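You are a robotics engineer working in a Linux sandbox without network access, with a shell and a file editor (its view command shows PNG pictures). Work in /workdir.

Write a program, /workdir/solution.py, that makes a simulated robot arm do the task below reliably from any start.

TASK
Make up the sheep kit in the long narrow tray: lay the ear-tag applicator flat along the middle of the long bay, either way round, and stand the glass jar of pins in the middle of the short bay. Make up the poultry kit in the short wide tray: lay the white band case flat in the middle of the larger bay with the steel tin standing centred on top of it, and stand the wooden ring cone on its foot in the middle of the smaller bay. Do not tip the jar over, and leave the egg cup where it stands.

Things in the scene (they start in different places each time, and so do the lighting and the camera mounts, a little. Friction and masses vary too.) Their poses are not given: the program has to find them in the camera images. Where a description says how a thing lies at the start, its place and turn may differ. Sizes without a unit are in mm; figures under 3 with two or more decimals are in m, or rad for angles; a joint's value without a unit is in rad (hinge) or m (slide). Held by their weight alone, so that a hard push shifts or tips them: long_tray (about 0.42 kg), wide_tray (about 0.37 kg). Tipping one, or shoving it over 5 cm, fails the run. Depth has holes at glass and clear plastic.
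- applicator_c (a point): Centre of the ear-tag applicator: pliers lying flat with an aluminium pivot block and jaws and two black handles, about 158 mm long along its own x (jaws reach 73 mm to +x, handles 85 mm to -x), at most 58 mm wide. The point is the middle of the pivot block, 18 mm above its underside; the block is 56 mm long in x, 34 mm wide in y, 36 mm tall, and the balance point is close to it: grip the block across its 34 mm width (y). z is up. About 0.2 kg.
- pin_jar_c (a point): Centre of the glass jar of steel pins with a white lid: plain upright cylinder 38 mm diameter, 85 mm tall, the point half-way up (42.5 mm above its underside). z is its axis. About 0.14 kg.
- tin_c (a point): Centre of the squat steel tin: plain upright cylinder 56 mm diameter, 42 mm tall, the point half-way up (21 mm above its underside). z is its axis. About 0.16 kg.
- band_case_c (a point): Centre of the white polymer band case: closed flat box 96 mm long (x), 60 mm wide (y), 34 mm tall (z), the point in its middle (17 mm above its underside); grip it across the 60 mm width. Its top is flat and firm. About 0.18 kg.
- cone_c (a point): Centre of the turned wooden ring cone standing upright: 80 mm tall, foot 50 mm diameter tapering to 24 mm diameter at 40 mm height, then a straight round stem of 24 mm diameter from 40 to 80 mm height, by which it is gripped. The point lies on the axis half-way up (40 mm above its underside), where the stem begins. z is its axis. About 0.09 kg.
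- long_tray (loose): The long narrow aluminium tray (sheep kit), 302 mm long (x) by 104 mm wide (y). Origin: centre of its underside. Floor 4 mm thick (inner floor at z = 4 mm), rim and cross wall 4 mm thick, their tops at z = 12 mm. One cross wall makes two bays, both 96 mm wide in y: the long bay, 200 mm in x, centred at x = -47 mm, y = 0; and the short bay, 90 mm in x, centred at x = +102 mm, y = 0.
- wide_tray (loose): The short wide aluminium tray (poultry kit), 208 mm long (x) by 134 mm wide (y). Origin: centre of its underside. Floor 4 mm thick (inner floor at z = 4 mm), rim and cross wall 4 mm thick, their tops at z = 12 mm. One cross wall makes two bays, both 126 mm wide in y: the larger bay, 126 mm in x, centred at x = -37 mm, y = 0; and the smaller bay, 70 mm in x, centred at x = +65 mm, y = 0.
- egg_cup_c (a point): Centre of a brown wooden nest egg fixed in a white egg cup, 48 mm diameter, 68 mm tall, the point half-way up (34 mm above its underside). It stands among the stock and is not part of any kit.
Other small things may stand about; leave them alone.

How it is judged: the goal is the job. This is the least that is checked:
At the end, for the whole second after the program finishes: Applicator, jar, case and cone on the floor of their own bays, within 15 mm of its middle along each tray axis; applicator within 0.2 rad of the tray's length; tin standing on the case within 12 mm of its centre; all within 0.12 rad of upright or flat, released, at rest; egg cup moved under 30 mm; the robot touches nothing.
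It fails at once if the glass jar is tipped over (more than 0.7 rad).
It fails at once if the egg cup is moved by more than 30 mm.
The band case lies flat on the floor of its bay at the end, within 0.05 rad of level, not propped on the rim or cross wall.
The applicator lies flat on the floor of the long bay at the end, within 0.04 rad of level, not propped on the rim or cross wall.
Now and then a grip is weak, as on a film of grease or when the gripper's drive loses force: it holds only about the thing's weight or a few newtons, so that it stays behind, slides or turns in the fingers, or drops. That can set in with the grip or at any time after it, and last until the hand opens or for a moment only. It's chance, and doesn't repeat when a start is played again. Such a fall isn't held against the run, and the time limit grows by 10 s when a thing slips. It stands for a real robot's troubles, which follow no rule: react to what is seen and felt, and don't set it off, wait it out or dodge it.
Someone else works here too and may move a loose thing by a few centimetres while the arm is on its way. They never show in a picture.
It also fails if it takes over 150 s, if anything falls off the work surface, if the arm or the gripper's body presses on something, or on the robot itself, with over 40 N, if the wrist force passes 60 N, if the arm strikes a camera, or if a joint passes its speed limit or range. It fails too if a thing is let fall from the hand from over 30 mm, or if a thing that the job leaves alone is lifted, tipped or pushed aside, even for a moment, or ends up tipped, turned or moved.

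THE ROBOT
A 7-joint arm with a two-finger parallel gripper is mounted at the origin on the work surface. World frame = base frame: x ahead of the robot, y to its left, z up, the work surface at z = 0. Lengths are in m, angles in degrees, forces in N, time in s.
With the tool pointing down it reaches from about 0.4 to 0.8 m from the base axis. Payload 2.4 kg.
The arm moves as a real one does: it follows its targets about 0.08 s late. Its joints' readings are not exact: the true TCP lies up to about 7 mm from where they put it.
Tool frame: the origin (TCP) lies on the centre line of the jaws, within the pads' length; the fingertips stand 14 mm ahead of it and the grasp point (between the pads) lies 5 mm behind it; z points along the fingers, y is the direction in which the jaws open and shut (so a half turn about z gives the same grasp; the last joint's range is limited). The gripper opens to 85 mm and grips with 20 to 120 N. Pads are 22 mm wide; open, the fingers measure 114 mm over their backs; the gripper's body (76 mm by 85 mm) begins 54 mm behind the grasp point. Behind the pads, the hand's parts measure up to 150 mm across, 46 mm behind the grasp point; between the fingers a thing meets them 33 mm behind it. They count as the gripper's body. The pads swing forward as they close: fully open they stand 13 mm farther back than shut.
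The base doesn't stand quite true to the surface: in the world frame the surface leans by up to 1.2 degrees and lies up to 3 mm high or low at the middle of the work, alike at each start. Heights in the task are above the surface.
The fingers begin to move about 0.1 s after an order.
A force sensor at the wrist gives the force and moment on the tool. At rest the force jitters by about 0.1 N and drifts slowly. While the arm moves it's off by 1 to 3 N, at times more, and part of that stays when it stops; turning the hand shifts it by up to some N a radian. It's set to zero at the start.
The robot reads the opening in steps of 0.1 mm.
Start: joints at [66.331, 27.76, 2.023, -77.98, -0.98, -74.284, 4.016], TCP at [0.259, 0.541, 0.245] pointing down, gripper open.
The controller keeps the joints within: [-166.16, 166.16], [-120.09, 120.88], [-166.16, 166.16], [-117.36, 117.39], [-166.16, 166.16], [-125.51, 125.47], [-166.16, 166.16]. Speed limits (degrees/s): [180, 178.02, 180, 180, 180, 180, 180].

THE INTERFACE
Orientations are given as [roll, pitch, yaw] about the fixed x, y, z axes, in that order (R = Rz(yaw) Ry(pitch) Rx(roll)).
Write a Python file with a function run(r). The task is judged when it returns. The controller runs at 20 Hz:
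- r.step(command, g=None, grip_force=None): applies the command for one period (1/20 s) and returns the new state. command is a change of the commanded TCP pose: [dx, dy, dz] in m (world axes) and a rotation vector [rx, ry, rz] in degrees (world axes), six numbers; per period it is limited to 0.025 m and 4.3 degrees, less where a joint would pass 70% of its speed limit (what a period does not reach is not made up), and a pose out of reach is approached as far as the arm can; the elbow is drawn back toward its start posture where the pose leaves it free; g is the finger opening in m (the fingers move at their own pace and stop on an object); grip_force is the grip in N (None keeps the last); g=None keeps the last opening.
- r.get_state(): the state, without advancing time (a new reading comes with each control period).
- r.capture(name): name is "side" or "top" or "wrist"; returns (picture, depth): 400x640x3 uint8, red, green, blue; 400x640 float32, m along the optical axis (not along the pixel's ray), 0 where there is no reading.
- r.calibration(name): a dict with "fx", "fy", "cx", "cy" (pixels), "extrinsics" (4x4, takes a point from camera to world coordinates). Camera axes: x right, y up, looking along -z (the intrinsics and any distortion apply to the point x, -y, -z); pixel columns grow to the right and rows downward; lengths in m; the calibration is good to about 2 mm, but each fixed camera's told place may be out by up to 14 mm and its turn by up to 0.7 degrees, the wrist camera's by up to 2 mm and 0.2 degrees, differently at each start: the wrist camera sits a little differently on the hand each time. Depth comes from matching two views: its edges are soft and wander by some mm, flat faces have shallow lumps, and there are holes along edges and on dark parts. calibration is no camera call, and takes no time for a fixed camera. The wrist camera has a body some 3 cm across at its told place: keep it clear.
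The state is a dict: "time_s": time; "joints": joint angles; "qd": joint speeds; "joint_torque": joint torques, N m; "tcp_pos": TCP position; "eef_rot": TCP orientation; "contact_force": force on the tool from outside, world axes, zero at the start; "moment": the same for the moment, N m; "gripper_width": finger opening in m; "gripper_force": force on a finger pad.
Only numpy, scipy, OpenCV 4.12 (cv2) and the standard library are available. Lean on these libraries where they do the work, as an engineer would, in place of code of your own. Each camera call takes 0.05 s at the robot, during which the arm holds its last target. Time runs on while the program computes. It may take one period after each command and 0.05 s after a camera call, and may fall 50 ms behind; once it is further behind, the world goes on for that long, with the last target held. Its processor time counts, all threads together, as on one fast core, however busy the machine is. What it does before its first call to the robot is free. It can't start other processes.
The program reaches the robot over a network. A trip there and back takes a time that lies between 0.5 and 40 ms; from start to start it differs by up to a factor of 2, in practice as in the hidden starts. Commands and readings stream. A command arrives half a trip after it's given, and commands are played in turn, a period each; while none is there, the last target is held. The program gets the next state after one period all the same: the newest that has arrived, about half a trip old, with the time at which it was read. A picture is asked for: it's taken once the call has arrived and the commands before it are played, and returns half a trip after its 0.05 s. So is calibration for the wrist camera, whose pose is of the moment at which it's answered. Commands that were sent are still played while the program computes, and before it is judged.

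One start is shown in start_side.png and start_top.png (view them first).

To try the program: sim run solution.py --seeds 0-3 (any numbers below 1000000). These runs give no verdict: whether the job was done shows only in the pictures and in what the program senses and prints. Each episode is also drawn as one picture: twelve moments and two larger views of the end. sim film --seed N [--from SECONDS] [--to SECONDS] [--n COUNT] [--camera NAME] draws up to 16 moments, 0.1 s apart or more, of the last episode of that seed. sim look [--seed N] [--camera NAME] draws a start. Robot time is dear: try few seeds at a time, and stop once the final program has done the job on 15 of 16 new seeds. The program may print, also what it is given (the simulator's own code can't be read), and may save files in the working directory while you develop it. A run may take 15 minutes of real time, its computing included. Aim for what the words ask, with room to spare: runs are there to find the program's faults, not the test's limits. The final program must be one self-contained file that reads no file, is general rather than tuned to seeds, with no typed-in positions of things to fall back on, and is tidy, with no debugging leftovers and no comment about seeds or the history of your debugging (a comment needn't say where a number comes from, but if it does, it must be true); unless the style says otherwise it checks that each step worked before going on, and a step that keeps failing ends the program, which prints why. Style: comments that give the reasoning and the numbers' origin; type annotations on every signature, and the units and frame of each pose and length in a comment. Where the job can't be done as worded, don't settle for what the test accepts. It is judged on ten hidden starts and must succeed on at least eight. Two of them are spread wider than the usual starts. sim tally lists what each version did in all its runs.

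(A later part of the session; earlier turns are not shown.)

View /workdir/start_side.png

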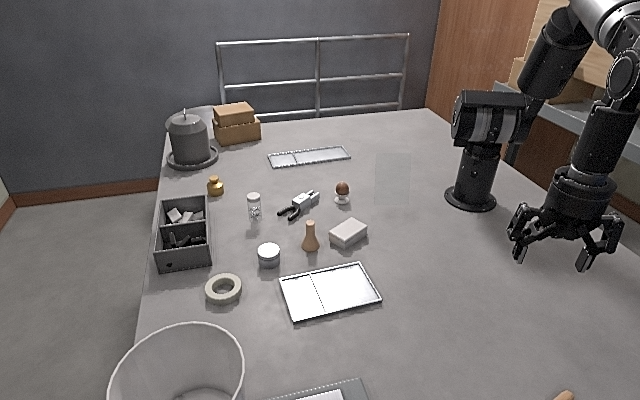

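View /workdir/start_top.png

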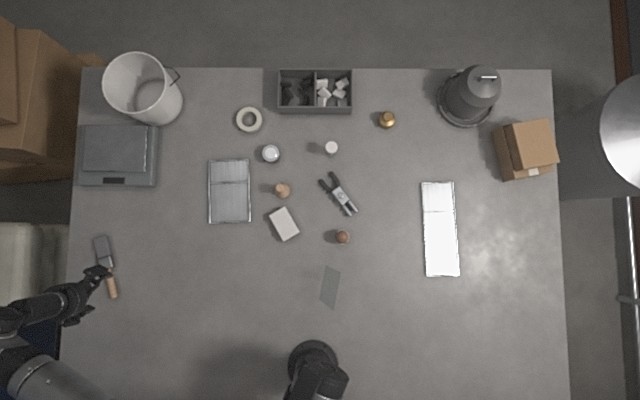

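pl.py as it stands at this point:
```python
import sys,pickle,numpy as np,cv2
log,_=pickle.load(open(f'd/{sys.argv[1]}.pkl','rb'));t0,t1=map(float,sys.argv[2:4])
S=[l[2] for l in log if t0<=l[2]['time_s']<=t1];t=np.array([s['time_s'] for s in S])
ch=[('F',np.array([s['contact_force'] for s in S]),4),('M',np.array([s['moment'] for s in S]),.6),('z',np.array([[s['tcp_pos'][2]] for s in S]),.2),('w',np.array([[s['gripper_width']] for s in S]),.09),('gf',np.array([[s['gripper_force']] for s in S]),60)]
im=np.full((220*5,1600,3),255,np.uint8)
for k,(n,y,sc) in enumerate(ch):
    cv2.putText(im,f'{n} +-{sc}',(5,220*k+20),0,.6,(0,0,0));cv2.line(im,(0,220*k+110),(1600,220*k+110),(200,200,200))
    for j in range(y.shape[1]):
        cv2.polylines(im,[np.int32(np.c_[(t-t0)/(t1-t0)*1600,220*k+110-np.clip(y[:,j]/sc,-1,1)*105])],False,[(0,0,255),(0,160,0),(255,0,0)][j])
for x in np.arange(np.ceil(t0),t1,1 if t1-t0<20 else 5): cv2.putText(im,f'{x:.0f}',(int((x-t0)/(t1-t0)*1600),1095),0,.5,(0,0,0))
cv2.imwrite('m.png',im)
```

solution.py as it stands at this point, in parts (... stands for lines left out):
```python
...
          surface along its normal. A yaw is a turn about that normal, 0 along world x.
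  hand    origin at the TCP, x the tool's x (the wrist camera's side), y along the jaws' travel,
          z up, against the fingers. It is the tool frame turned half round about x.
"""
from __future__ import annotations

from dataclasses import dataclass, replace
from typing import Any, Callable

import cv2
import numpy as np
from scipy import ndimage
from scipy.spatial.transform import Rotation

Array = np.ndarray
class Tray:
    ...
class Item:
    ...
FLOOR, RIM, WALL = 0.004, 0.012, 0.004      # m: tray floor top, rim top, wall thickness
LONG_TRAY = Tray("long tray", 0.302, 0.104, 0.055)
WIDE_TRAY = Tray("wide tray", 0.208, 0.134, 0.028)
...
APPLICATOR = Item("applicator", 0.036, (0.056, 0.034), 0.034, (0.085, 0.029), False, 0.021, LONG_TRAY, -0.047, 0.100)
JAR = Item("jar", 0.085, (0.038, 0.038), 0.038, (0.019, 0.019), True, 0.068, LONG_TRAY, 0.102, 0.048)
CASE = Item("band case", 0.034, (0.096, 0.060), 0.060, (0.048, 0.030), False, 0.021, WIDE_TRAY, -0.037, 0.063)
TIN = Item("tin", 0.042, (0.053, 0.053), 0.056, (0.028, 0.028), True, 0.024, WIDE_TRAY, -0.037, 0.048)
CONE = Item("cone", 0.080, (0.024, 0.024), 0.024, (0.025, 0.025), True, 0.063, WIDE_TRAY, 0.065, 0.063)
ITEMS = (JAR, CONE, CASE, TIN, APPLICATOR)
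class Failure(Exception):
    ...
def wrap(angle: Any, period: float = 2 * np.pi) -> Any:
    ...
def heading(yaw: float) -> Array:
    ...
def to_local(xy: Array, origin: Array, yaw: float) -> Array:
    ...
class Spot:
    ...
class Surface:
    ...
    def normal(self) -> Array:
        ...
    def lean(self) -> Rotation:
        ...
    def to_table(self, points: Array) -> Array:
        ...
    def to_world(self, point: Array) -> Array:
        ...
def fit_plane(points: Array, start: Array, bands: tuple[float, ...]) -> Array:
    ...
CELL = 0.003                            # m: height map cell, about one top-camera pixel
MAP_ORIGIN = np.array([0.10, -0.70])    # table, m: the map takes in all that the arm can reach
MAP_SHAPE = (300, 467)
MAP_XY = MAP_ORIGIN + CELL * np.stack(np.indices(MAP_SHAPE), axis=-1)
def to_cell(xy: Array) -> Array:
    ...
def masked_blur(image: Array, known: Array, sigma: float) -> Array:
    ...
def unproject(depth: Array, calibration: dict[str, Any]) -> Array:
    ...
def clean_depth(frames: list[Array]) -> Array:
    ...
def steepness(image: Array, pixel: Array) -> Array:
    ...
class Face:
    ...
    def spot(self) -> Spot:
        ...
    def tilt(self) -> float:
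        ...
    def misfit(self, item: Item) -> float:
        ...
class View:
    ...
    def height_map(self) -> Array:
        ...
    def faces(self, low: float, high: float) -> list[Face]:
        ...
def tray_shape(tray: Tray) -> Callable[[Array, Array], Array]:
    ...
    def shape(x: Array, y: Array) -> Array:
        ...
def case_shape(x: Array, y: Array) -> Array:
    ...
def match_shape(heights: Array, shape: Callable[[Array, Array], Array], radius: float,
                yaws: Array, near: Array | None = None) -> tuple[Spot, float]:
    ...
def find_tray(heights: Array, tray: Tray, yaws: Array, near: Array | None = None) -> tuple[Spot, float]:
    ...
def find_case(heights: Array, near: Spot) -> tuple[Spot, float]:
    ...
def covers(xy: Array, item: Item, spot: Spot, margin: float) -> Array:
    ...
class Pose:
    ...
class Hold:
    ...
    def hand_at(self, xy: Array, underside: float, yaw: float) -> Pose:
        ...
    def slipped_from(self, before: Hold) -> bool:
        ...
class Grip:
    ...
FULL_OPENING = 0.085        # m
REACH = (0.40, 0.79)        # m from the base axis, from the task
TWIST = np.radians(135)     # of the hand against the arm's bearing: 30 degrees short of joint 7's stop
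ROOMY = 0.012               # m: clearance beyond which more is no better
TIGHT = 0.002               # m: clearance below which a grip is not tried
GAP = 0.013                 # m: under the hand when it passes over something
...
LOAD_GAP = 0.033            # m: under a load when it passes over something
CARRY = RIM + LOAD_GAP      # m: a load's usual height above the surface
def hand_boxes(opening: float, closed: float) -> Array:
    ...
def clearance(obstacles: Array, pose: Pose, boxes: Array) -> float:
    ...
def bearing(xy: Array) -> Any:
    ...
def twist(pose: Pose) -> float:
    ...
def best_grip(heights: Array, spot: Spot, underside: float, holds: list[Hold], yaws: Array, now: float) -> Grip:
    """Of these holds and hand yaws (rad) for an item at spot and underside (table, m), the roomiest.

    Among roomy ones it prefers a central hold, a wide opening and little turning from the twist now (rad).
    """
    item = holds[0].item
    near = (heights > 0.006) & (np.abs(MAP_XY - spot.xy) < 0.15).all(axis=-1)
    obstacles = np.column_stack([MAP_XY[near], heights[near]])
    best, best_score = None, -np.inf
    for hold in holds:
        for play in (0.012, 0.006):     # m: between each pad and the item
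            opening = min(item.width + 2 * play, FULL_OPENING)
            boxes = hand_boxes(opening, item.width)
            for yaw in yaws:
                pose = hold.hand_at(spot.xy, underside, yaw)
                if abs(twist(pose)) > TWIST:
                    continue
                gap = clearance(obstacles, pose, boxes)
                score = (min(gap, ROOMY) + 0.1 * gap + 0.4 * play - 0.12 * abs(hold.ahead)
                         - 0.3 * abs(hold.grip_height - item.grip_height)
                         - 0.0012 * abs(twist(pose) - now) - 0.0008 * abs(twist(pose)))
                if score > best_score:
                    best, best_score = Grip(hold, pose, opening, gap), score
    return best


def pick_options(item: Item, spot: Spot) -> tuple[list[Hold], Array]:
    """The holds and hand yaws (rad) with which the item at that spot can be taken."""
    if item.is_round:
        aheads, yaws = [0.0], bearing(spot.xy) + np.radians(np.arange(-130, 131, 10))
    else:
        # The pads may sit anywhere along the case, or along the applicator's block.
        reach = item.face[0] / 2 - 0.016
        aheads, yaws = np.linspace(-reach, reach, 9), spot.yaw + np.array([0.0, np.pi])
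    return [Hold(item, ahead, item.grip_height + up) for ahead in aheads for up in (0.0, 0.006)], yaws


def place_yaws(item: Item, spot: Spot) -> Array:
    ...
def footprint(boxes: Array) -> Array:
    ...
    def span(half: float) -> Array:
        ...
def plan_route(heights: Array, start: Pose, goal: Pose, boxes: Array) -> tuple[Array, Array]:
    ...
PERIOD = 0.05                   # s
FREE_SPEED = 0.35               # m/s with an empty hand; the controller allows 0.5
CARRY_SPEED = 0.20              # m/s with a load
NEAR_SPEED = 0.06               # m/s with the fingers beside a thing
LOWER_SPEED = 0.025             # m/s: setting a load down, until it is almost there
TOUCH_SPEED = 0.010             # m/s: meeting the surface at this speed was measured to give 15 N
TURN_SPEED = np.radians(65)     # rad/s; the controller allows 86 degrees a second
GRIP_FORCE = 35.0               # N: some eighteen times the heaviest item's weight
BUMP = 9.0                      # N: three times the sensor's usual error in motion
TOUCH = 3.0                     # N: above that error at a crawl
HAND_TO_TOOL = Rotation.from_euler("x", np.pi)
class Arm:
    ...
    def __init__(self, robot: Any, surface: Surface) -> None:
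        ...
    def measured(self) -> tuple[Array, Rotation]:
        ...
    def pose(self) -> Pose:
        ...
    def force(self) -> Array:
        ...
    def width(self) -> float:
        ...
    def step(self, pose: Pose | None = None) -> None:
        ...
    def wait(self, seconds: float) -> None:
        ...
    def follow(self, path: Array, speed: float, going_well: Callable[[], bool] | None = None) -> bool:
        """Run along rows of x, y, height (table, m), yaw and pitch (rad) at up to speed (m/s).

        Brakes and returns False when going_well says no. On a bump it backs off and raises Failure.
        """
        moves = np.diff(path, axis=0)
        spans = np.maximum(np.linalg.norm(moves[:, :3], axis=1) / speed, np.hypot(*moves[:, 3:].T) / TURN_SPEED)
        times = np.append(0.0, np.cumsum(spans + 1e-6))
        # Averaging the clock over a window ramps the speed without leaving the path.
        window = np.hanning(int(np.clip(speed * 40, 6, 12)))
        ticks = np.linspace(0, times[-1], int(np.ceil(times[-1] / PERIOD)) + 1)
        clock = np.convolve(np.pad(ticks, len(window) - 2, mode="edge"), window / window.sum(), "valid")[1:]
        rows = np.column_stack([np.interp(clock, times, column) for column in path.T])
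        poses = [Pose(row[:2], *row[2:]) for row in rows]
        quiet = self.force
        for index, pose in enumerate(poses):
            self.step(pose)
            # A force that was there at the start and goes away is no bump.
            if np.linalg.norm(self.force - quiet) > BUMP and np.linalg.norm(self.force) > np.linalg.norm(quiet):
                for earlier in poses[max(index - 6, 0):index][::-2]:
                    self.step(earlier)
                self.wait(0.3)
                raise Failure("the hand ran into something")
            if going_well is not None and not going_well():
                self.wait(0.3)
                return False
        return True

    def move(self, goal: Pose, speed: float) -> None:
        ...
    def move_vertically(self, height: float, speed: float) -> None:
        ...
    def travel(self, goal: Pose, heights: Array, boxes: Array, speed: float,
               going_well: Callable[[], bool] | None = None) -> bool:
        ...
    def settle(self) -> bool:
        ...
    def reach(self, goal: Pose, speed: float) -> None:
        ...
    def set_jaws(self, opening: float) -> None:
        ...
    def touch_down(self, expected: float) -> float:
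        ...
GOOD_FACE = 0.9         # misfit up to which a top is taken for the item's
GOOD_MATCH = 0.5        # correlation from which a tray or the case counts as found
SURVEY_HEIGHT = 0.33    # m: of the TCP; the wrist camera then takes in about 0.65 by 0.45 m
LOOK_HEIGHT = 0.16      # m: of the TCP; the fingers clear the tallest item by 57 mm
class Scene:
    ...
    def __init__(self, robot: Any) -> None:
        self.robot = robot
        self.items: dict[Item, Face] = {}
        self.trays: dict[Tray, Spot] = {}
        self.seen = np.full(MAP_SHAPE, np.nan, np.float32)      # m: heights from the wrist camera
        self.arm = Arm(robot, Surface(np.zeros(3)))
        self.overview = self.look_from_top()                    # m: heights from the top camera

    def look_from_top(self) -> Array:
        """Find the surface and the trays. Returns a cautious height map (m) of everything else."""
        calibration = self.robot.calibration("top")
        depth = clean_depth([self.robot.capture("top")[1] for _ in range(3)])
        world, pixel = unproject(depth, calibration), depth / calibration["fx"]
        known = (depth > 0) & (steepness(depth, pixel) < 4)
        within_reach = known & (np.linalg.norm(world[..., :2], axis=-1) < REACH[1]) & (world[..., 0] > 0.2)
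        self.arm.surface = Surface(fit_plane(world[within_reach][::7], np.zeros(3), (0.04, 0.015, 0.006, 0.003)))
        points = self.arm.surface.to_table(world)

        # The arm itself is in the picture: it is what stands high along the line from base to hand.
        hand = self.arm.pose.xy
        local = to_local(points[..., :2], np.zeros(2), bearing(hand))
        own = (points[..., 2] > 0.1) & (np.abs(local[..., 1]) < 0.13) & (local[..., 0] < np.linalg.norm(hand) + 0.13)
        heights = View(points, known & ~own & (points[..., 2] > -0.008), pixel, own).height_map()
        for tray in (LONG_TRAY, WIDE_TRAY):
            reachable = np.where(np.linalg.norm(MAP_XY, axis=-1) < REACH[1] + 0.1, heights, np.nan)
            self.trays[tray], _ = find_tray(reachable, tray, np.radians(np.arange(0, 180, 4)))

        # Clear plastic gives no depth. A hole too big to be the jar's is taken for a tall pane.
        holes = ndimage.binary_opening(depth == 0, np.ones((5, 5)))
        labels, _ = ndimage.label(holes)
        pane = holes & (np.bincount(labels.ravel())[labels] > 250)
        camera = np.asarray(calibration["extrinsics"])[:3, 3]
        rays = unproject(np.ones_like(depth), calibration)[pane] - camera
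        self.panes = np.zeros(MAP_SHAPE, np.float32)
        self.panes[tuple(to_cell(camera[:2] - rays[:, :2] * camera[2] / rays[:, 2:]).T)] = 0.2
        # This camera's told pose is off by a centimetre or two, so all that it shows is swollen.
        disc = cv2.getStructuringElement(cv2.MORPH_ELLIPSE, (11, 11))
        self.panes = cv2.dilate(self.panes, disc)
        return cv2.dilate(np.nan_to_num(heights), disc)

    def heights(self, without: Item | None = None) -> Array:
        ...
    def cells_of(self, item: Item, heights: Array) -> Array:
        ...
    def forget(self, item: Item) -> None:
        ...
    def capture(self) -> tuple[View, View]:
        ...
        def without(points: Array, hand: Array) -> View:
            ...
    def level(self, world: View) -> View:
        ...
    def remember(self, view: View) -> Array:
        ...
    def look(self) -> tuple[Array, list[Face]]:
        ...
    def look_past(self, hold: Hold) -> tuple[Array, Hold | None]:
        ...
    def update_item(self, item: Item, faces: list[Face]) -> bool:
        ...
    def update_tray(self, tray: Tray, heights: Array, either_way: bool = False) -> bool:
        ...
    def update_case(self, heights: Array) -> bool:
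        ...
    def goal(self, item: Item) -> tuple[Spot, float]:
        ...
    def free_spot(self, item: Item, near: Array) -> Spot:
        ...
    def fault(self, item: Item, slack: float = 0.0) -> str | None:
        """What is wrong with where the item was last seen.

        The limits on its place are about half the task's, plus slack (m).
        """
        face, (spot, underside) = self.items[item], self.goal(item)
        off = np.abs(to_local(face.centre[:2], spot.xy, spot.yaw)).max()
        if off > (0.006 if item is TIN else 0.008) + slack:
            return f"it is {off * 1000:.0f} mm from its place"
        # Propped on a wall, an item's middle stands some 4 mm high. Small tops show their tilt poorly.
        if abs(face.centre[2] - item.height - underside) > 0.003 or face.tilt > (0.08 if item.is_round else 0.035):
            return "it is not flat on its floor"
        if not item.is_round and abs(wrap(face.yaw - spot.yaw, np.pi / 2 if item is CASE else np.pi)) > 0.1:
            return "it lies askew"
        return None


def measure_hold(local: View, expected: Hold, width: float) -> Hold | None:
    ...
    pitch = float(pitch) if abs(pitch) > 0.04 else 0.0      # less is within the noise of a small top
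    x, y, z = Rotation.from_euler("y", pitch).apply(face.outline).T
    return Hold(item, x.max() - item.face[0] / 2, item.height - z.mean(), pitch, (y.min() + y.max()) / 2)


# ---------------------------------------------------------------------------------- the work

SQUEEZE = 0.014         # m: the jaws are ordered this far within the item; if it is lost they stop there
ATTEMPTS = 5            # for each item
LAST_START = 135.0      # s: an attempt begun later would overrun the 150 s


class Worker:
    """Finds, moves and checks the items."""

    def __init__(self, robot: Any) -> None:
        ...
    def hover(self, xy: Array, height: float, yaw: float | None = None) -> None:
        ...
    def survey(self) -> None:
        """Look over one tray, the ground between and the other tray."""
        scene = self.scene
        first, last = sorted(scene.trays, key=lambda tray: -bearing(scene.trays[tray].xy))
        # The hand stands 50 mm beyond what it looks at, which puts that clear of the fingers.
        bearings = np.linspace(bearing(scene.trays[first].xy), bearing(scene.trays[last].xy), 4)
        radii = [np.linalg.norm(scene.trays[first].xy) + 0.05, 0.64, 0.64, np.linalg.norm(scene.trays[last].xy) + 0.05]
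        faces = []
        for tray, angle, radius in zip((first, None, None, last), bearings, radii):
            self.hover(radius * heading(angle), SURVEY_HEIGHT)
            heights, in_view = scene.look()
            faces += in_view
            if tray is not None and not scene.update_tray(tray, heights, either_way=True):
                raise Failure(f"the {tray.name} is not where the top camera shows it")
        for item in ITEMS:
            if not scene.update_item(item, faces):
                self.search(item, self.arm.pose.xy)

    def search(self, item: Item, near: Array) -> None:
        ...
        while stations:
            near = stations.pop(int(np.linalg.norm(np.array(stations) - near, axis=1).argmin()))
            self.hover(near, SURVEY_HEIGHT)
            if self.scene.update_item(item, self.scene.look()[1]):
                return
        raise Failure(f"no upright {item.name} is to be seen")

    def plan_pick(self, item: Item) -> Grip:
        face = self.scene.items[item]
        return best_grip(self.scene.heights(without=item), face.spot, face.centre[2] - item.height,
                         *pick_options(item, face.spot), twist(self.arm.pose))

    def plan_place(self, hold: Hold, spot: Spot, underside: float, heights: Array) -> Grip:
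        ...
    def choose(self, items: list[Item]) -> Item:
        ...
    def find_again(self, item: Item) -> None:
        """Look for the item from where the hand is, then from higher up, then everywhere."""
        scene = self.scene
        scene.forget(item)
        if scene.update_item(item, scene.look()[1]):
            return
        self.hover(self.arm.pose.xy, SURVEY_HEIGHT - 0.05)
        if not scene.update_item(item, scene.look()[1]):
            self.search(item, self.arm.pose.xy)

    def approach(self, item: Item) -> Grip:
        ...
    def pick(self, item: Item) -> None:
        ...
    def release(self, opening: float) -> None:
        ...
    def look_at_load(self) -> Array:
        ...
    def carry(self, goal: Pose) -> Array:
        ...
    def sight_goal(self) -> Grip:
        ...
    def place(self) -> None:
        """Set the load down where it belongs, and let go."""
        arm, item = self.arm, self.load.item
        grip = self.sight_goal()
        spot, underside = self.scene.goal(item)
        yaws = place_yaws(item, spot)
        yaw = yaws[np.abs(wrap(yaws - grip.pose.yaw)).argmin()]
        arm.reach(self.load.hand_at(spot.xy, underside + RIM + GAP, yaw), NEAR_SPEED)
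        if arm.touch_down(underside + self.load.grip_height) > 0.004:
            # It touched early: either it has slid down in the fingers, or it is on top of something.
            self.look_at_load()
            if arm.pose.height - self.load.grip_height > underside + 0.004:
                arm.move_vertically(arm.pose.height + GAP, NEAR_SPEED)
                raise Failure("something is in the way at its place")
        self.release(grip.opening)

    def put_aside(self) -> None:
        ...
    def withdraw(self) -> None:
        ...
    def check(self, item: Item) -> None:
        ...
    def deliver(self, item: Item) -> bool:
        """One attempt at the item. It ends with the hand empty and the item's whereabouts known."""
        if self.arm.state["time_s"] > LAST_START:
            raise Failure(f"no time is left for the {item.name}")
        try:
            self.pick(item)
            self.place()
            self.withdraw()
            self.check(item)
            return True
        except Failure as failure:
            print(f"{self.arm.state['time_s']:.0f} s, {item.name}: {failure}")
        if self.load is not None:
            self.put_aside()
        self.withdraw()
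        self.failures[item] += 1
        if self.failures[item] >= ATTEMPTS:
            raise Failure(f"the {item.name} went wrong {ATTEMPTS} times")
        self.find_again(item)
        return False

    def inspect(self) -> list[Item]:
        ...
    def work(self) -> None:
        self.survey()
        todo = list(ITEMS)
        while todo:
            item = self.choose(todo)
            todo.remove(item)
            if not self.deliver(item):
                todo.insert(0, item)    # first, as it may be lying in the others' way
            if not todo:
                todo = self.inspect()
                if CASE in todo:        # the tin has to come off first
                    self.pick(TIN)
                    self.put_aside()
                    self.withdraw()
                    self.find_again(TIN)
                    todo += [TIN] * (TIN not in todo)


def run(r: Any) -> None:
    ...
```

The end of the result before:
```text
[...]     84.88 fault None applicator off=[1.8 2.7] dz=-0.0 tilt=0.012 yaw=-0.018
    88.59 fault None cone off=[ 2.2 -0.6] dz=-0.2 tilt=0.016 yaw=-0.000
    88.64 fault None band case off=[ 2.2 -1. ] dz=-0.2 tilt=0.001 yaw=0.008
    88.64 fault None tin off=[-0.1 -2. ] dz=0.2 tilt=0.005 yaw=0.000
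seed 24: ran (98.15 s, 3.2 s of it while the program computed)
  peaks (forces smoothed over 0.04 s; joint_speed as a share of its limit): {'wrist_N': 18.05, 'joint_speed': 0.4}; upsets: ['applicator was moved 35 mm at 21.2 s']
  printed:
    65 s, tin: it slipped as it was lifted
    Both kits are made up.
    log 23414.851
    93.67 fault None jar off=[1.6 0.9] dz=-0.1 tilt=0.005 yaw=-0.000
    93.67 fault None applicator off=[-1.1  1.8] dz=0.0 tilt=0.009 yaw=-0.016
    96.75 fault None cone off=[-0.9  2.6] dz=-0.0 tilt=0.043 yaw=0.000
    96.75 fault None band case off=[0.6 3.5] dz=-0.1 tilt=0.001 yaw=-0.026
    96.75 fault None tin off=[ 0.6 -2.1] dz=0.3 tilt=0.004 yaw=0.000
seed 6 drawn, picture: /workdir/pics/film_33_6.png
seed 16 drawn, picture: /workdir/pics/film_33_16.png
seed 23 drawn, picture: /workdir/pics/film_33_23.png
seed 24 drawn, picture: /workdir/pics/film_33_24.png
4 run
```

```bash
cd /workdir; awk '$1>10&&$1<26 || $1>50&&$1<60' d/23414.850.txt | cut -c1-120; echo; awk '$1>61&&$1<70' d/23414.851.txt| cut -c1-120; echo; grep -h plan_pick d/23414.*.txt | grep -v "c=30" | sort -t= -k9 -n | awk '!s[$0]++' | cut -c1-100| head -30; python3 pl.py 23414.850 12 24; sim film --seed 16 --from 14 --to 22 --n 12
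```

View /workdir/m.png

View /workdir/pics/film_33_6.png

```text
10.92 travel True 
11.18 update_item True jar [0.35] [635.7 -38.7  84.6]
11.22 plan_pick Grip(Hold(a=0.0 g=68.0 p=0.000 s=0.0) r=0.637 tw=0 o=62 c=30) 
11.82 travel True 
12.43 measure_hold Hold(a=-0.4 g=110.5 p=0.000 s=-1.1) 
13.88 set_jaws None 37.0
13.98 measure_hold Hold(a=-0.3 g=68.9 p=0.000 s=0.0) 
14.69 measure_hold Hold(a=-0.2 g=68.9 p=0.000 s=0.0) 
14.69 plan_place Grip(Hold(a=-0.2 g=68.9 p=0.000 s=0.0) r=0.612 tw=-2 o=62 c=30) 
15.32 travel False 
15.58 measure_hold Hold(a=-0.2 g=68.8 p=0.000 s=0.1) 
16.04 travel True 
16.30 measure_hold Hold(a=-0.4 g=68.9 p=0.000 s=0.1) 
19.00 touch_down -0.006 F=[-0.8  0.4  1.5]
19.35 set_jaws None 54.0
20.55 set_jaws None 85.0
20.80 update_item True jar [0.36] [649.9 -44.7  84.6]
20.80 plan_pick Grip(Hold(a=0.0 g=68.0 p=0.000 s=0.0) r=0.651 tw=0 o=62 c=30) 
20.85 plan_place Grip(Hold(a=0.0 g=68.0 p=0.000 s=0.0) r=0.612 tw=-2 o=62 c=30) 
20.85 choose jar 
20.85 plan_pick Grip(Hold(a=0.0 g=68.0 p=0.000 s=0.0) r=0.651 tw=0 o=62 c=30) 
21.35 travel True 
21.61 update_item True jar [0.34] [650.1 -44.6  84.6]
21.66 plan_pick Grip(Hold(a=0.0 g=68.0 p=0.000 s=0.0) r=0.652 tw=0 o=62 c=30) 
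22.21 travel True 
22.82 measure_hold Hold(a=-0.6 g=110.1 p=0.000 s=-0.3) 
24.27 set_jaws None 37.0
24.38 measure_hold Hold(a=-0.8 g=68.5 p=0.000 s=0.1) 
25.08 measure_hold Hold(a=-0.8 g=68.5 p=0.000 s=0.1) 
25.08 plan_place Grip(Hold(a=-0.8 g=68.5 p=0.000 s=0.1) r=0.612 tw=-2 o=62 c=30) 
50.23 travel True 
51.13 measure_hold Hold(a=0.3 g=59.4 p=0.000 s=0.6) 
52.53 set_jaws None 59.3
52.64 measure_hold Hold(a=0.3 g=21.7 p=0.000 s=1.1) 
53.40 measure_hold Hold(a=-0.2 g=37.6 p=0.000 s=1.1) 
54.00 touch_down -0.006 F=[-1.4  0.4  0.7]
54.40 set_jaws None 84.0
55.50 set_jaws None 85.0
55.76 update_item True band case [0.1] [609.2 256.3  33.8]
55.76 plan_pick Grip(Hold(a=0.0 g=21.0 p=0.000 s=0.0) r=0.661 tw=-54 o=84 c=30) 
55.81 plan_place Grip(Hold(a=0.0 g=21.0 p=0.000 s=0.0) r=0.541 tw=28 o=84 c=30) 
55.81 choose band case 
55.81 plan_pick Grip(Hold(a=0.0 g=21.0 p=0.000 s=0.0) r=0.661 tw=-54 o=84 c=30) 
56.31 travel True 
56.57 update_item True band case [0.22] [609.2 256.6  33.8]
56.62 plan_pick Grip(Hold(a=0.0 g=21.0 p=0.000 s=0.0) r=0.661 tw=-53 o=84 c=30) 
57.17 travel True 
58.08 measure_hold Hold(a=0.3 g=59.6 p=0.000 s=0.0) 
59.48 set_jaws None 59.3
59.58 measure_hold Hold(a=-0.0 g=21.8 p=0.000 s=0.9) 

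61.37 measure_hold Hold(a=1.4 g=67.7 p=0.000 s=-0.3) 
62.82 set_jaws None 55.1
62.90 measure_hold Hold(a=1.0 g=24.5 p=0.000 s=-0.1) 
63.58 measure_hold Hold(a=1.1 g=40.0 p=0.000 s=-0.7) 
64.18 touch_down -0.006 F=[1.  1.2 0.3]
64.58 set_jaws None 80.0
65.73 set_jaws None 85.0
65.97 update_item True tin [0.09] [533.9  56.8  42.4]
66.02 plan_pick Grip(Hold(a=0.0 g=24.0 p=0.000 s=0.0) r=0.537 tw=-40 o=80 c=30) 
66.02 plan_place Grip(Hold(a=0.0 g=24.0 p=0.000 s=0.0) r=0.464 tw=-32 o=80 c=30) 
66.02 choose tin 
66.02 plan_pick Grip(Hold(a=0.0 g=24.0 p=0.000 s=0.0) r=0.537 tw=-40 o=80 c=30) 
66.52 travel True 
66.75 update_item True tin [0.15] [533.9  56.5  42.4]
66.80 plan_pick Grip(Hold(a=0.0 g=24.0 p=0.000 s=0.0) r=0.537 tw=-40 o=80 c=30) 
67.35 travel True 
68.18 measure_hold Hold(a=1.2 g=67.6 p=0.000 s=0.4) 
69.63 set_jaws None 55.1
69.72 measure_hold Hold(a=1.3 g=24.5 p=0.000 s=0.1) 

77.25 plan_pick Grip(Hold(a=0.0 g=21.0 p=0.000 s=0.0) r=0.660 tw=-54 o=58 c=0) 
82.39 plan_pick Grip(Hold(a=0.0 g=21.0 p=0.000 s=0.0) r=0.590 tw=47 o=58 c=0) 
68.86 plan_pick Grip(Hold(a=-6.0 g=21.0 p=0.000 s=0.0) r=0.714 tw=32 o=58 c=13) 
42.11 plan_pick Grip(Hold(a=0.0 g=21.0 p=0.000 s=0.0) r=0.611 tw=49 o=84 c=27) 
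42.16 plan_pick Grip(Hold(a=0.0 g=21.0 p=0.000 s=0.0) r=0.611 tw=49 o=84 c=27) 
44.37 plan_pick Grip(Hold(a=0.0 g=21.0 p=0.000 s=0.0) r=0.611 tw=49 o=84 c=29) 
picture: /workdir/pics/part_0_16.png
```

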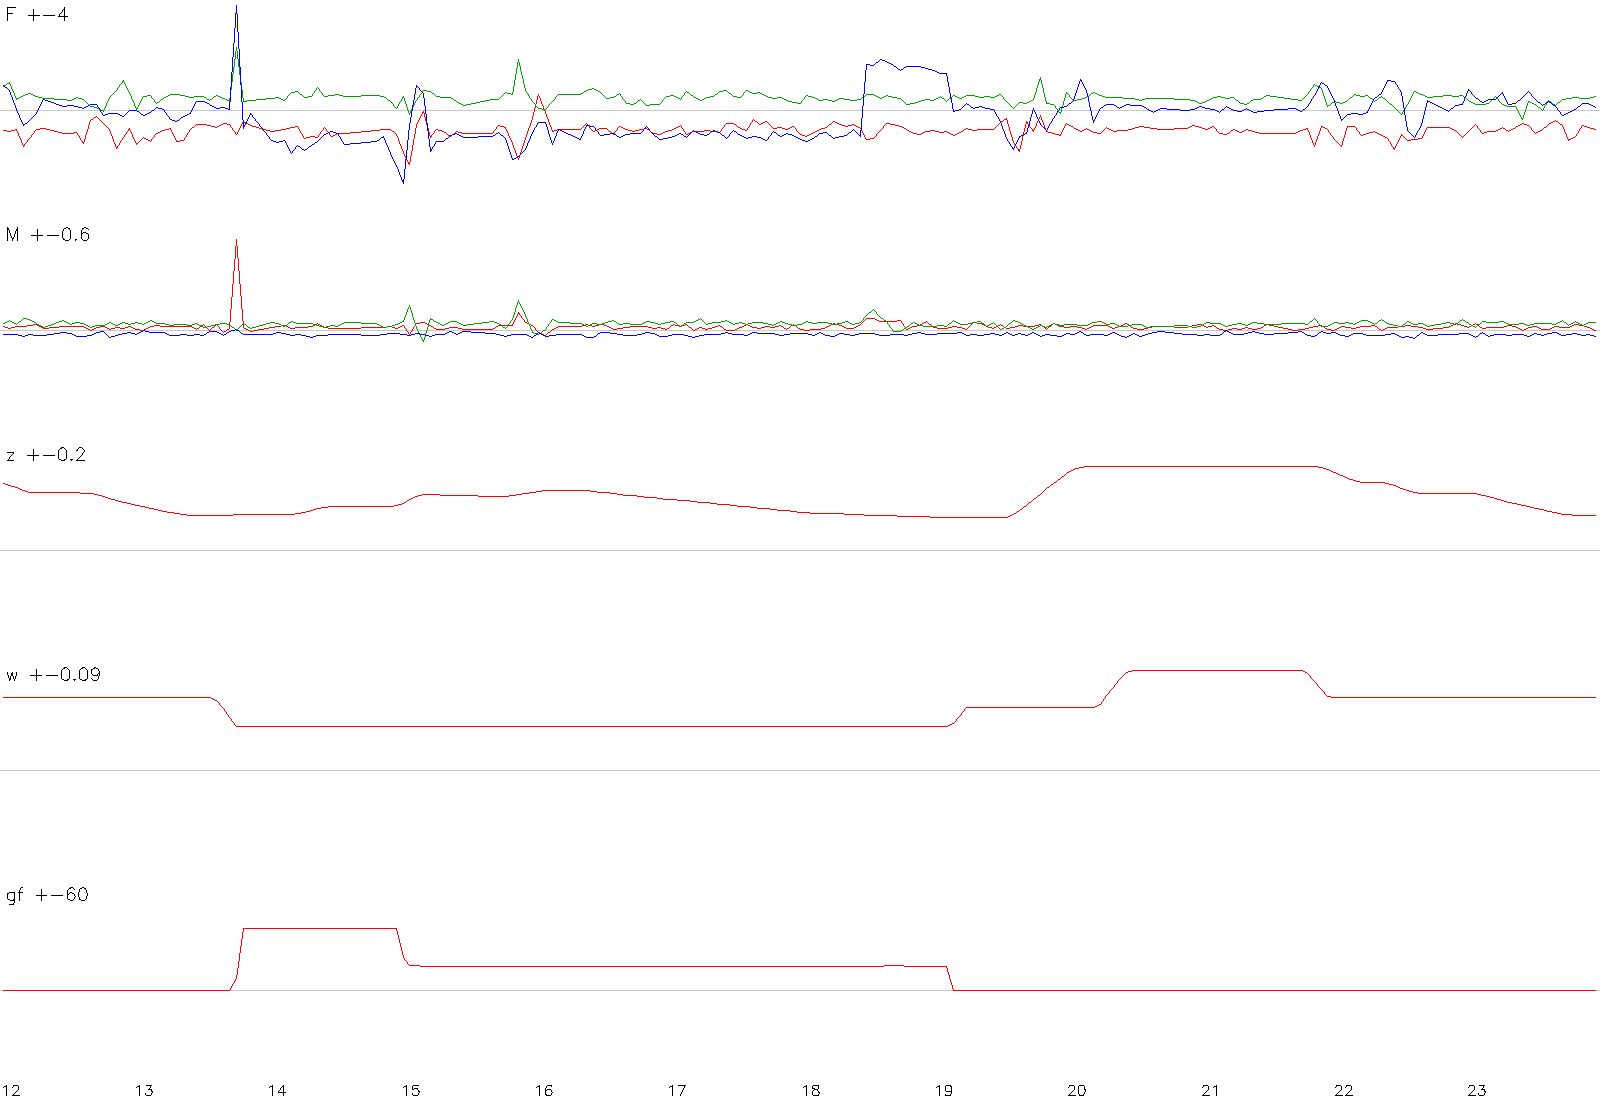

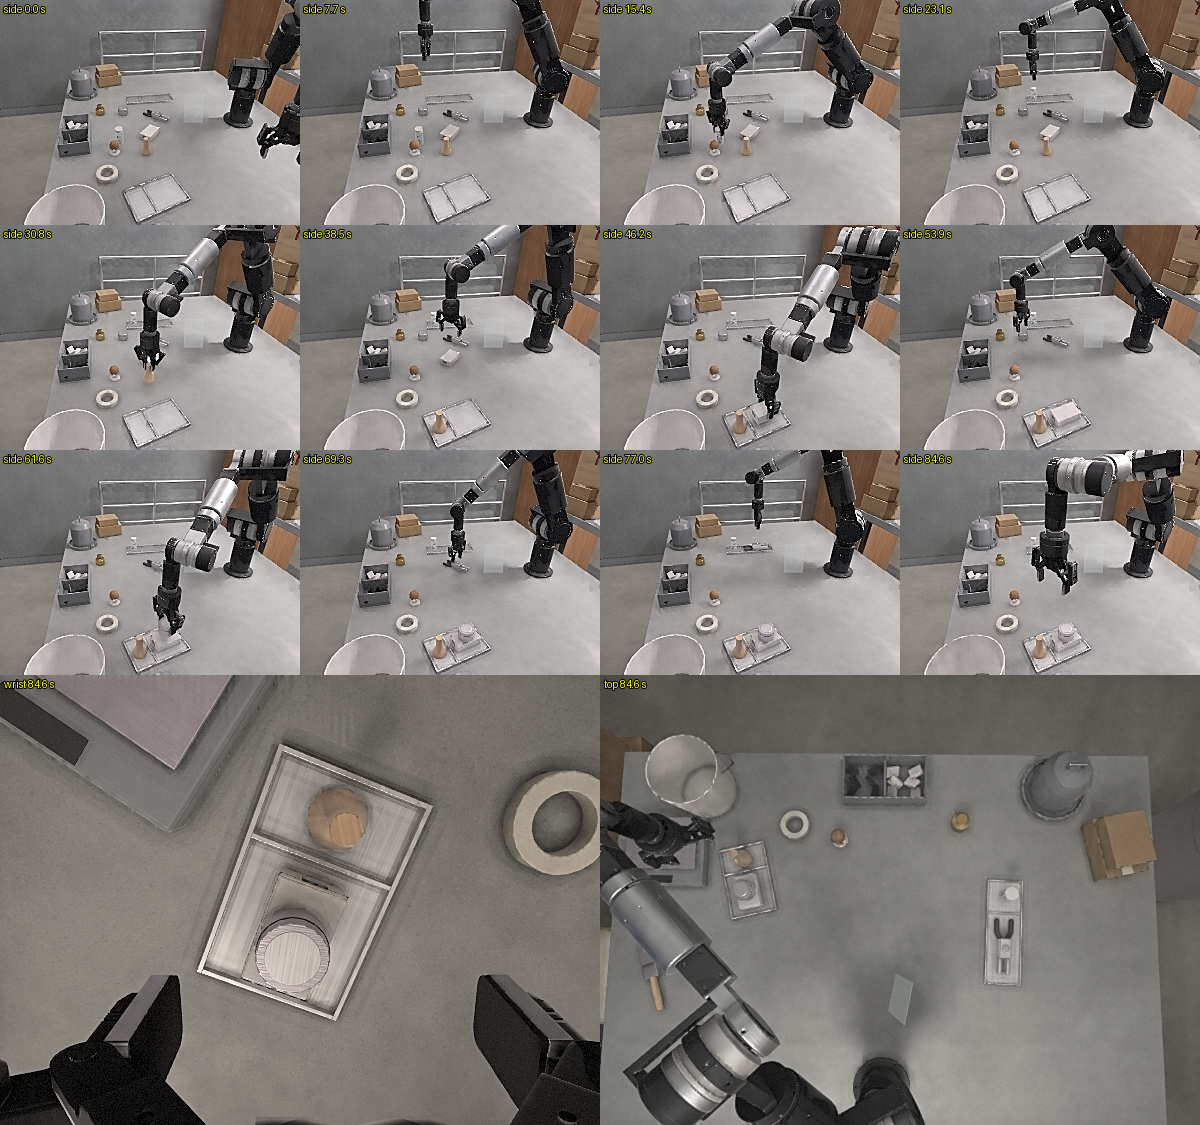

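```bash
cd /workdir; python3 - <<'E'
s=open('solution.py').read()
def rep(a,b):
    global s
    assert s.count(a)==1,(s.count(a),a); s=s.replace(a,b)
def between(a,b,new):
    global s
    i=s.index(a);j=s.index(b,i);s=s[:i]+new+s[j:]
rep('''        poses = [Pose(row[:2], *row[2:]) for row in rows]
''','''        # A light blur takes the jolt out of the corners; it cuts them by a few mm.
        rows = ndimage.gaussian_filter1d(np.pad(rows, ((1, 2), (0, 0)), mode="edge"), 0.9, axis=0,
                                         mode="nearest", radius=2)
        poses = [Pose(row[:2], *row[2:]) for row in rows]
''')
rep("for up in (0.0, 0.006)], yaws","for up in (0.0, 0.006, 0.011)], yaws")
rep('''    return [Hold(item, ahead, item.grip_height + up)''','''    # A higher grip lifts the fingertips over a rim, or the links over a neighbour.
    return [Hold(item, ahead, item.grip_height + up)''')
rep("(0.08 if item.is_round","(0.10 if item.is_round")
rep('''LAST_START = 135.0      # s: an attempt begun later would overrun the 150 s''','''LAST_INSPECTION = 138.0  # s: the last look over the trays takes about 7 s of the 150''')
rep('''SQUEEZE = 0.014         #''','''SQUEEZE = 0.014          #''');rep("ATTEMPTS = 5            #","ATTEMPTS = 5             #")
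rep('''        if self.arm.state["time_s"] > LAST_START:
            raise Failure(f"no time is left for the {item.name}")
''','')
rep("            if not todo:\n",'''            if not todo and self.arm.state["time_s"] < LAST_INSPECTION:\n''')
rep('''        spot, underside = self.scene.goal(item)
        yaws = place_yaws(item, spot)
        yaw = yaws[np.abs(wrap(yaws - grip.pose.yaw)).argmin()]
        arm.reach(self.load.hand_at(spot.xy, underside + RIM + GAP, yaw), NEAR_SPEED)
''','''        spot, underside = self.scene.goal(item)
        yaws = place_yaws(item, spot)
        yaws = yaws[[np.abs(wrap(yaws - grip.pose.yaw)).argmin()]]
        grip = best_grip(self.scene.heights(), spot, underside, [self.load], yaws, twist(grip.pose))
        if grip.clearance < TIGHT:
            raise Failure("there is no room for the fingers at its place")
        arm.reach(replace(grip.pose, height=grip.pose.height + RIM + GAP), NEAR_SPEED)
''')
rep('''                if abs(twist(pose)) > TWIST:
                    continue
''','''                if abs(twist(pose)) > TWIST and len(yaws) > 1:
                    continue
''')
between("        faces = []\n        for tray, angle","    def plan_pick(",'''        faces, missed = [], []
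        for tray, angle, radius in zip((first, None, None, last), bearings, radii):
            self.hover(radius * heading(angle), SURVEY_HEIGHT)
            heights, in_view = scene.look()
            faces += in_view
            if tray is not None and not scene.update_tray(tray, heights, either_way=True):
                missed.append(tray)
        for tray in missed:
            self.search_tray(tray)
        for item in ITEMS:
            if not scene.update_item(item, faces):
                self.search(item)

    def sweep(self) -> Iterator[list[Face]]:
        """Look all over the reach, nearest first, and yield the tops in each picture."""
        stations = [radius * heading(angle) for radius in (0.55, 0.71) for angle in np.radians(np.arange(-50, 51, 20))]
        while stations:
            nearest = int(np.linalg.norm(np.array(stations) - self.arm.pose.xy, axis=1).argmin())
            self.hover(stations.pop(nearest), SURVEY_HEIGHT)
            yield self.scene.look()[1]

    def search(self, item: Item) -> None:
        """Sweep until the item shows."""
        if not any(self.scene.update_item(item, faces) for faces in self.sweep()):
            raise Failure(f"no upright {item.name} is to be seen")

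    def search_tray(self, tray: Tray) -> None:
        """Map the whole reach with the wrist camera, and find the tray in that."""
        for _ in self.sweep():
            pass
        scene = self.scene
        scene.trays[tray], _ = find_tray(scene.seen, tray, np.radians(np.arange(0, 180, 4)))
        if not scene.update_tray(tray, scene.seen, either_way=True):
            raise Failure(f"the {tray.name} is not to be seen")

''')
rep("            self.search(item, self.arm.pose.xy)","            self.search(item)")
rep("from typing import Any, Callable","from typing import Any, Callable, Iterator")
rep('''        self.arm = Arm(robot, Surface(np.zeros(3)))
''','''        self.panes = np.zeros(MAP_SHAPE, np.float32)            # m: heights of what gives no depth
        self.arm = Arm(robot, Surface(np.zeros(3)))
''')
rep('''        self.panes = np.zeros(MAP_SHAPE, np.float32)
        self.panes[''','''        self.panes[''')
open('solution.py','w').write(s)
E
cat > inj.py <<'E'

# fault injection
_ap=Worker.approach
def _ap2(s,item):
    g=_ap(s,item)
    if item in (JAR,APPLICATOR) and not s.failures[item]:
        s.arm.reach(replace(g.pose,pitch=0.25 if item is JAR else -0.15,height=g.pose.height+.003),NEAR_SPEED)
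    return g
Worker.approach=_ap2
_lk=Worker.pick
def _pk2(s,item):
    _lk(s,item)
    if item in (CONE,APPLICATOR,CASE):
        t=s.scene.trays[item.tray];s.scene.trays[item.tray]=Spot(t.xy+np.array([-.03,.02])*(1 if item is not CASE else -1),t.yaw+.12)
Worker.pick=_pk2
_in=Worker.inspect;_n=[0]
def _in2(s):
    o=_in(s);_n[0]+=1
    return [CASE] if _n[0]==1 else o
Worker.inspect=_in2
E
cat solution.py dbg_tail.py inj.py > dbg.py; sim run dbg.py --seeds 2; cut -c1-125 $(ls -t d/*.txt | head -1) | grep -v "plan_pick\|choose\|set_jaws"
```

```text
seed 2: ran (107.44 s, 3.18 s of it while the program computed)
  peaks (forces smoothed over 0.04 s; joint_speed as a share of its limit): {'wrist_N': 17.47, 'joint_speed': 0.44}; upsets: ['applicator was moved 19 mm at 25.7 s']
  printed:
    18 s, jar: it slipped as it was lifted
    Stopped: it slipped as it was lifted.
    log 23636.116
    95.46 fault None jar off=[-0.5  1.2] dz=-0.2 tilt=0.004 yaw=0.000
    95.46 fault None applicator off=[0.6 2. ] dz=-0.1 tilt=0.004 yaw=0.006
    99.11 fault None cone off=[ 1.8 -1.3] dz=-0.1 tilt=0.013 yaw=0.000
    99.11 fault None band case off=[ 1.5 -0.3] dz=-0.1 tilt=0.001 yaw=0.017
    99.11 fault None tin off=[1.  0.8] dz=0.2 tilt=0.008 yaw=-0.000
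seed 2 drawn, picture: /workdir/pics/film_34_2.png
1 run
0.41 match_shape Spot([607.4 397.4] 172.0) 0.694 
0.58 match_shape Spot([ 436.6 -304.8] 4.0) 0.741 
2.39 travel True 
3.17 match_shape Spot([589.7 400.4] 352.0) 0.838 
3.17 match_shape Spot([589.7 400.3] 352.0) 0.853 
4.62 travel True 
6.75 travel True 
8.87 travel True 
9.64 match_shape Spot([ 429.6 -298.8] 4.0) 0.845 
9.64 match_shape Spot([ 429.6 -298.8] 5.0) 0.858 
9.64 update_item True jar [0.43, 2.46, 2.55, 4.0] [451.8 -61.7  84.8]
9.64 update_item True cone [0.25, 0.44, 1.66, 2.89] [647.8 170.1  79.8]
9.64 update_item True band case [0.2, 4.15, 4.18, 4.35] [ 435.5 -164.3   34. ]
9.64 update_item True tin [0.12, 0.23, 0.26, 2.33] [ 625.8 -126.4   42.3]
9.64 update_item True applicator [0.14, 0.46, 1.95, 2.08] [571.1 182.   35.9]
9.64 plan_place Grip(Hold(a=0.0 g=68.0 p=0.000 s=0.0) r=0.791 tw=3 o=62 c=30) 
11.30 travel True 
12.01 update_item True jar [0.37] [452.1 -63.1  84.8]
12.78 travel True 
13.53 measure_hold Hold(a=-0.4 g=110.6 p=0.000 s=-0.1) 
15.93 measure_hold Hold(a=-0.6 g=71.7 p=0.245 s=0.1) 
16.77 measure_hold Hold(a=-0.5 g=86.6 p=0.244 s=0.0) 
17.43 touch_down -0.006 F=[-0.3  0.   0.3]
19.32 update_item True jar [0.3, 11.94] [452.4 -62.1  84.9]
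19.38 plan_place Grip(Hold(a=0.0 g=68.0 p=0.000 s=0.0) r=0.791 tw=3 o=62 c=30) 
20.29 travel True 
20.55 update_item True jar [0.35] [451.6 -62.3  84.8]
21.31 travel True 
22.06 measure_hold Hold(a=-0.4 g=110.4 p=0.000 s=-0.7) 
23.76 measure_hold Hold(a=-0.2 g=68.3 p=0.000 s=-0.0) 
24.62 measure_hold Hold(a=-0.3 g=68.4 p=0.000 s=0.0) 
24.67 plan_place Grip(Hold(a=-0.3 g=68.4 p=0.000 s=0.0) r=0.792 tw=3 o=62 c=30) 
28.17 travel True 
28.57 measure_hold Hold(a=-0.3 g=68.5 p=0.000 s=-0.0) 
28.63 match_shape Spot([592.2 400. ] 352.0) 0.831 
28.63 match_shape Spot([592.3 401.1] 351.0) 0.854 
30.88 touch_down -0.002 F=[-1.  -0.5  3.8]
32.86 match_shape Spot([592.  400.3] 351.0) 0.834 
32.86 match_shape Spot([592.  400.3] 351.0) 0.834 
32.86 update_item True jar [0.35] [693.5 386.6  88.8]
32.86 fault None jar off=[0.4 2.4] dz=-0.2 tilt=0.002 yaw=0.000
32.92 plan_place Grip(Hold(a=0.0 g=63.0 p=0.000 s=0.0) r=0.575 tw=6 o=48 c=30) 
34.17 travel True 
34.42 update_item True cone [0.31, 8.3, 9.41] [648.9 170.   79.8]
35.17 travel True 
35.98 measure_hold Hold(a=0.2 g=105.1 p=0.000 s=-0.9) 
37.68 measure_hold Hold(a=-0.3 g=63.1 p=0.000 s=0.0) 
38.53 measure_hold Hold(a=-0.5 g=63.1 p=0.000 s=-0.0) 
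38.58 plan_place Grip(Hold(a=-0.5 g=63.1 p=0.000 s=-0.0) r=0.534 tw=2 o=48 c=30) 
41.93 travel True 
42.63 measure_hold Hold(a=-0.2 g=63.0 p=0.000 s=-0.0) 
42.70 match_shape Spot([ 429.7 -301.7] 5.9) 0.801 
42.70 match_shape Spot([ 429.7 -301.6] 4.9) 0.893 
42.70 plan_place Grip(Hold(a=-0.2 g=63.0 p=0.000 s=-0.0) r=0.577 tw=6 o=48 c=30) 
43.35 travel True 
44.06 measure_hold Hold(a=-0.2 g=63.0 p=0.000 s=-0.0) 
44.12 match_shape Spot([ 430.3 -301.4] 4.9) 0.876 
44.12 match_shape Spot([ 430.4 -300.7] 3.9) 0.881 
46.37 touch_down -0.002 F=[-1.9  0.7  9.8]
48.48 match_shape Spot([ 429.5 -300.2] 3.9) 0.862 
48.48 match_shape Spot([ 429.5 -300.4] 4.9) 0.870 
48.48 update_item True cone [0.27] [ 496.3 -296.    83.9]
48.48 fault None cone off=[ 1.9 -1.3] dz=-0.1 tilt=0.010 yaw=-0.000
48.48 plan_place Grip(Hold(a=0.0 g=27.0 p=0.000 s=0.0) r=0.496 tw=43 o=84 c=30) 
49.69 travel True 
50.39 update_item True band case [0.22] [ 435.7 -165.6   33.9]
51.15 travel True 
52.20 measure_hold Hold(a=-0.3 g=60.2 p=0.000 s=-0.9) 
53.75 measure_hold Hold(a=-0.3 g=28.1 p=0.000 s=0.3) 
54.66 measure_hold Hold(a=-0.3 g=28.1 p=0.000 s=0.4) 
54.71 plan_place Grip(Hold(a=-0.3 g=28.1 p=0.000 s=0.4) r=0.536 tw=49 o=84 c=30) 
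56.21 travel True 
56.46 measure_hold Hold(a=-0.1 g=28.2 p=0.000 s=0.3) 
56.52 match_shape Spot([ 429.6 -300.4] 2.8) 0.816 
56.52 match_shape Spot([ 429.7 -300.9] 3.8) 0.891 
56.52 plan_place Grip(Hold(a=-0.1 g=28.2 p=0.000 s=0.3) r=0.496 tw=41 o=84 c=30) 
57.23 travel True 
57.48 measure_hold Hold(a=-0.3 g=28.1 p=0.000 s=0.3) 
57.54 match_shape Spot([ 429.7 -301.8] 3.8) 0.865 
57.54 match_shape Spot([ 429.7 -301.8] 3.8) 0.864 
59.79 touch_down -0.002 F=[-1.5  2.3 15.2]
61.77 match_shape Spot([ 429.4 -301.3] 3.8) 0.882 
61.77 match_shape Spot([ 429.3 -301.1] 4.8) 0.901 
61.77 update_item True band case [0.2] [ 394.1 -302.5   37.9]
61.77 fault None band case off=[1.8 1.5] dz=-0.1 tilt=0.001 yaw=-0.018
61.82 plan_place Grip(Hold(a=0.0 g=24.0 p=0.000 s=0.0) r=0.497 tw=41 o=80 c=30) 
63.33 travel True 
64.03 update_item True tin [0.19, 3.62] [ 625.8 -127.4   42.3]
64.79 travel True 
65.79 measure_hold Hold(a=0.2 g=67.5 p=0.000 s=-1.1) 
67.49 measure_hold Hold(a=0.4 g=24.7 p=0.000 s=0.0) 
68.34 measure_hold Hold(a=0.3 g=24.6 p=0.000 s=0.1) 
68.40 plan_place Grip(Hold(a=0.3 g=24.6 p=0.000 s=0.1) r=0.497 tw=51 o=80 c=30) 
70.75 travel True 
71.11 measure_hold Hold(a=0.2 g=24.7 p=0.000 s=0.0) 
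71.18 match_shape Spot([ 395.  -303.7] 5.7) 0.797 
73.43 touch_down -0.002 F=[-2.4  2.8 15.6]
75.29 match_shape Spot([ 394.3 -302. ] 3.7) 0.759 
75.29 update_item True tin [0.17, 1.75] [ 394.8 -303.    80.3]
75.29 fault None tin off=[ 0.4 -1. ] dz=0.3 tilt=0.005 yaw=0.000
75.29 plan_place Grip(Hold(a=0.0 g=27.0 p=0.000 s=0.0) r=0.681 tw=-46 o=58 c=30) 
77.49 travel True 
78.19 update_item True applicator [0.2, 2.63] [587.3 172.3  35.9]
78.99 travel True 
80.45 measure_hold Hold(a=-1.4 g=63.4 p=0.000 s=-0.6) 
82.95 measure_hold Hold(a=-2.0 g=24.8 p=-0.150 s=0.1) 
83.80 measure_hold Hold(a=-2.1 g=24.8 p=-0.150 s=0.1) 
83.80 plan_place Grip(Hold(a=-2.1 g=24.8 p=-0.150 s=0.1) r=0.667 tw=-41 o=58 c=17) 
86.15 travel True 
86.85 measure_hold Hold(a=-1.9 g=24.8 p=-0.151 s=0.1) 
86.92 match_shape Spot([591.9 400.2] 351.9) 0.840 
86.92 match_shape Spot([591.9 400.2] 351.9) 0.871 
86.92 plan_place Grip(Hold(a=-1.9 g=24.8 p=-0.151 s=0.1) r=0.682 tw=-45 o=46 c=9) 
87.53 travel True 
88.22 measure_hold Hold(a=-2.0 g=24.8 p=-0.150 s=0.2) 
88.28 match_shape Spot([591.9 400.3] 351.9) 0.871 
88.28 match_shape Spot([591.9 400.3] 351.9) 0.871 
91.18 touch_down -0.002 F=[-1.8 -0.6  6.9]
93.40 match_shape Spot([591.6 400.5] 351.9) 0.881 
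93.40 match_shape Spot([591.6 400.5] 351.9) 0.881 
93.40 update_item True applicator [0.17, 2.47] [547.  407.9  39.9]
93.40 fault None applicator off=[1.7 1. ] dz=-0.1 tilt=0.003 yaw=-0.001
94.80 travel True 
95.46 match_shape Spot([591.7 400.2] 351.9) 0.845 
95.46 match_shape Spot([591.7 400.2] 351.9) 0.845 
95.46 update_item True jar [0.49, 9.24] [692.4 387.   88.8]
95.46 fault None jar off=[-0.5  1.2] dz=-0.2 tilt=0.004 yaw=0.000
95.46 update_item True applicator [0.2, 4.89] [546.  408.7  39.9]
95.46 fault None applicator off=[0.6 2. ] dz=-0.1 tilt=0.004 yaw=0.006
98.35 travel True 
99.11 match_shape Spot([ 429.8 -299.9] 4.8) 0.850 
99.11 match_shape Spot([ 429.8 -299.9] 4.8) 0.849 
99.11 update_item True cone [0.42, 4.17, 8.59, 9.43] [ 496.5 -295.7   83.9]
99.11 fault None cone off=[ 1.8 -1.3] dz=-0.1 tilt=0.013 yaw=0.000
99.11 match_shape Spot([ 394.5 -303.1] 5.7) 0.768 
99.11 fault None band case off=[ 1.5 -0.3] dz=-0.1 tilt=0.001 yaw=0.017
99.11 update_item True tin [0.18, 1.7, 4.25, 4.5] [ 395.3 -302.2   80.2]
99.11 fault None tin off=[1.  0.8] dz=0.2 tilt=0.008 yaw=-0.000
100.26 travel True 
100.97 update_item True tin [0.15, 1.84, 3.84, 4.32] [ 395.3 -303.    80.3]
101.72 travel True 
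102.53 measure_hold Hold(a=0.5 g=67.6 p=0.000 s=-0.9) 
104.22 measure_hold Hold(a=0.9 g=24.5 p=0.000 s=-0.0) 
105.08 measure_hold Hold(a=0.4 g=39.9 p=0.000 s=-0.1) 
105.67 touch_down -0.006 F=[-0.7 -0.2  0.3]
```

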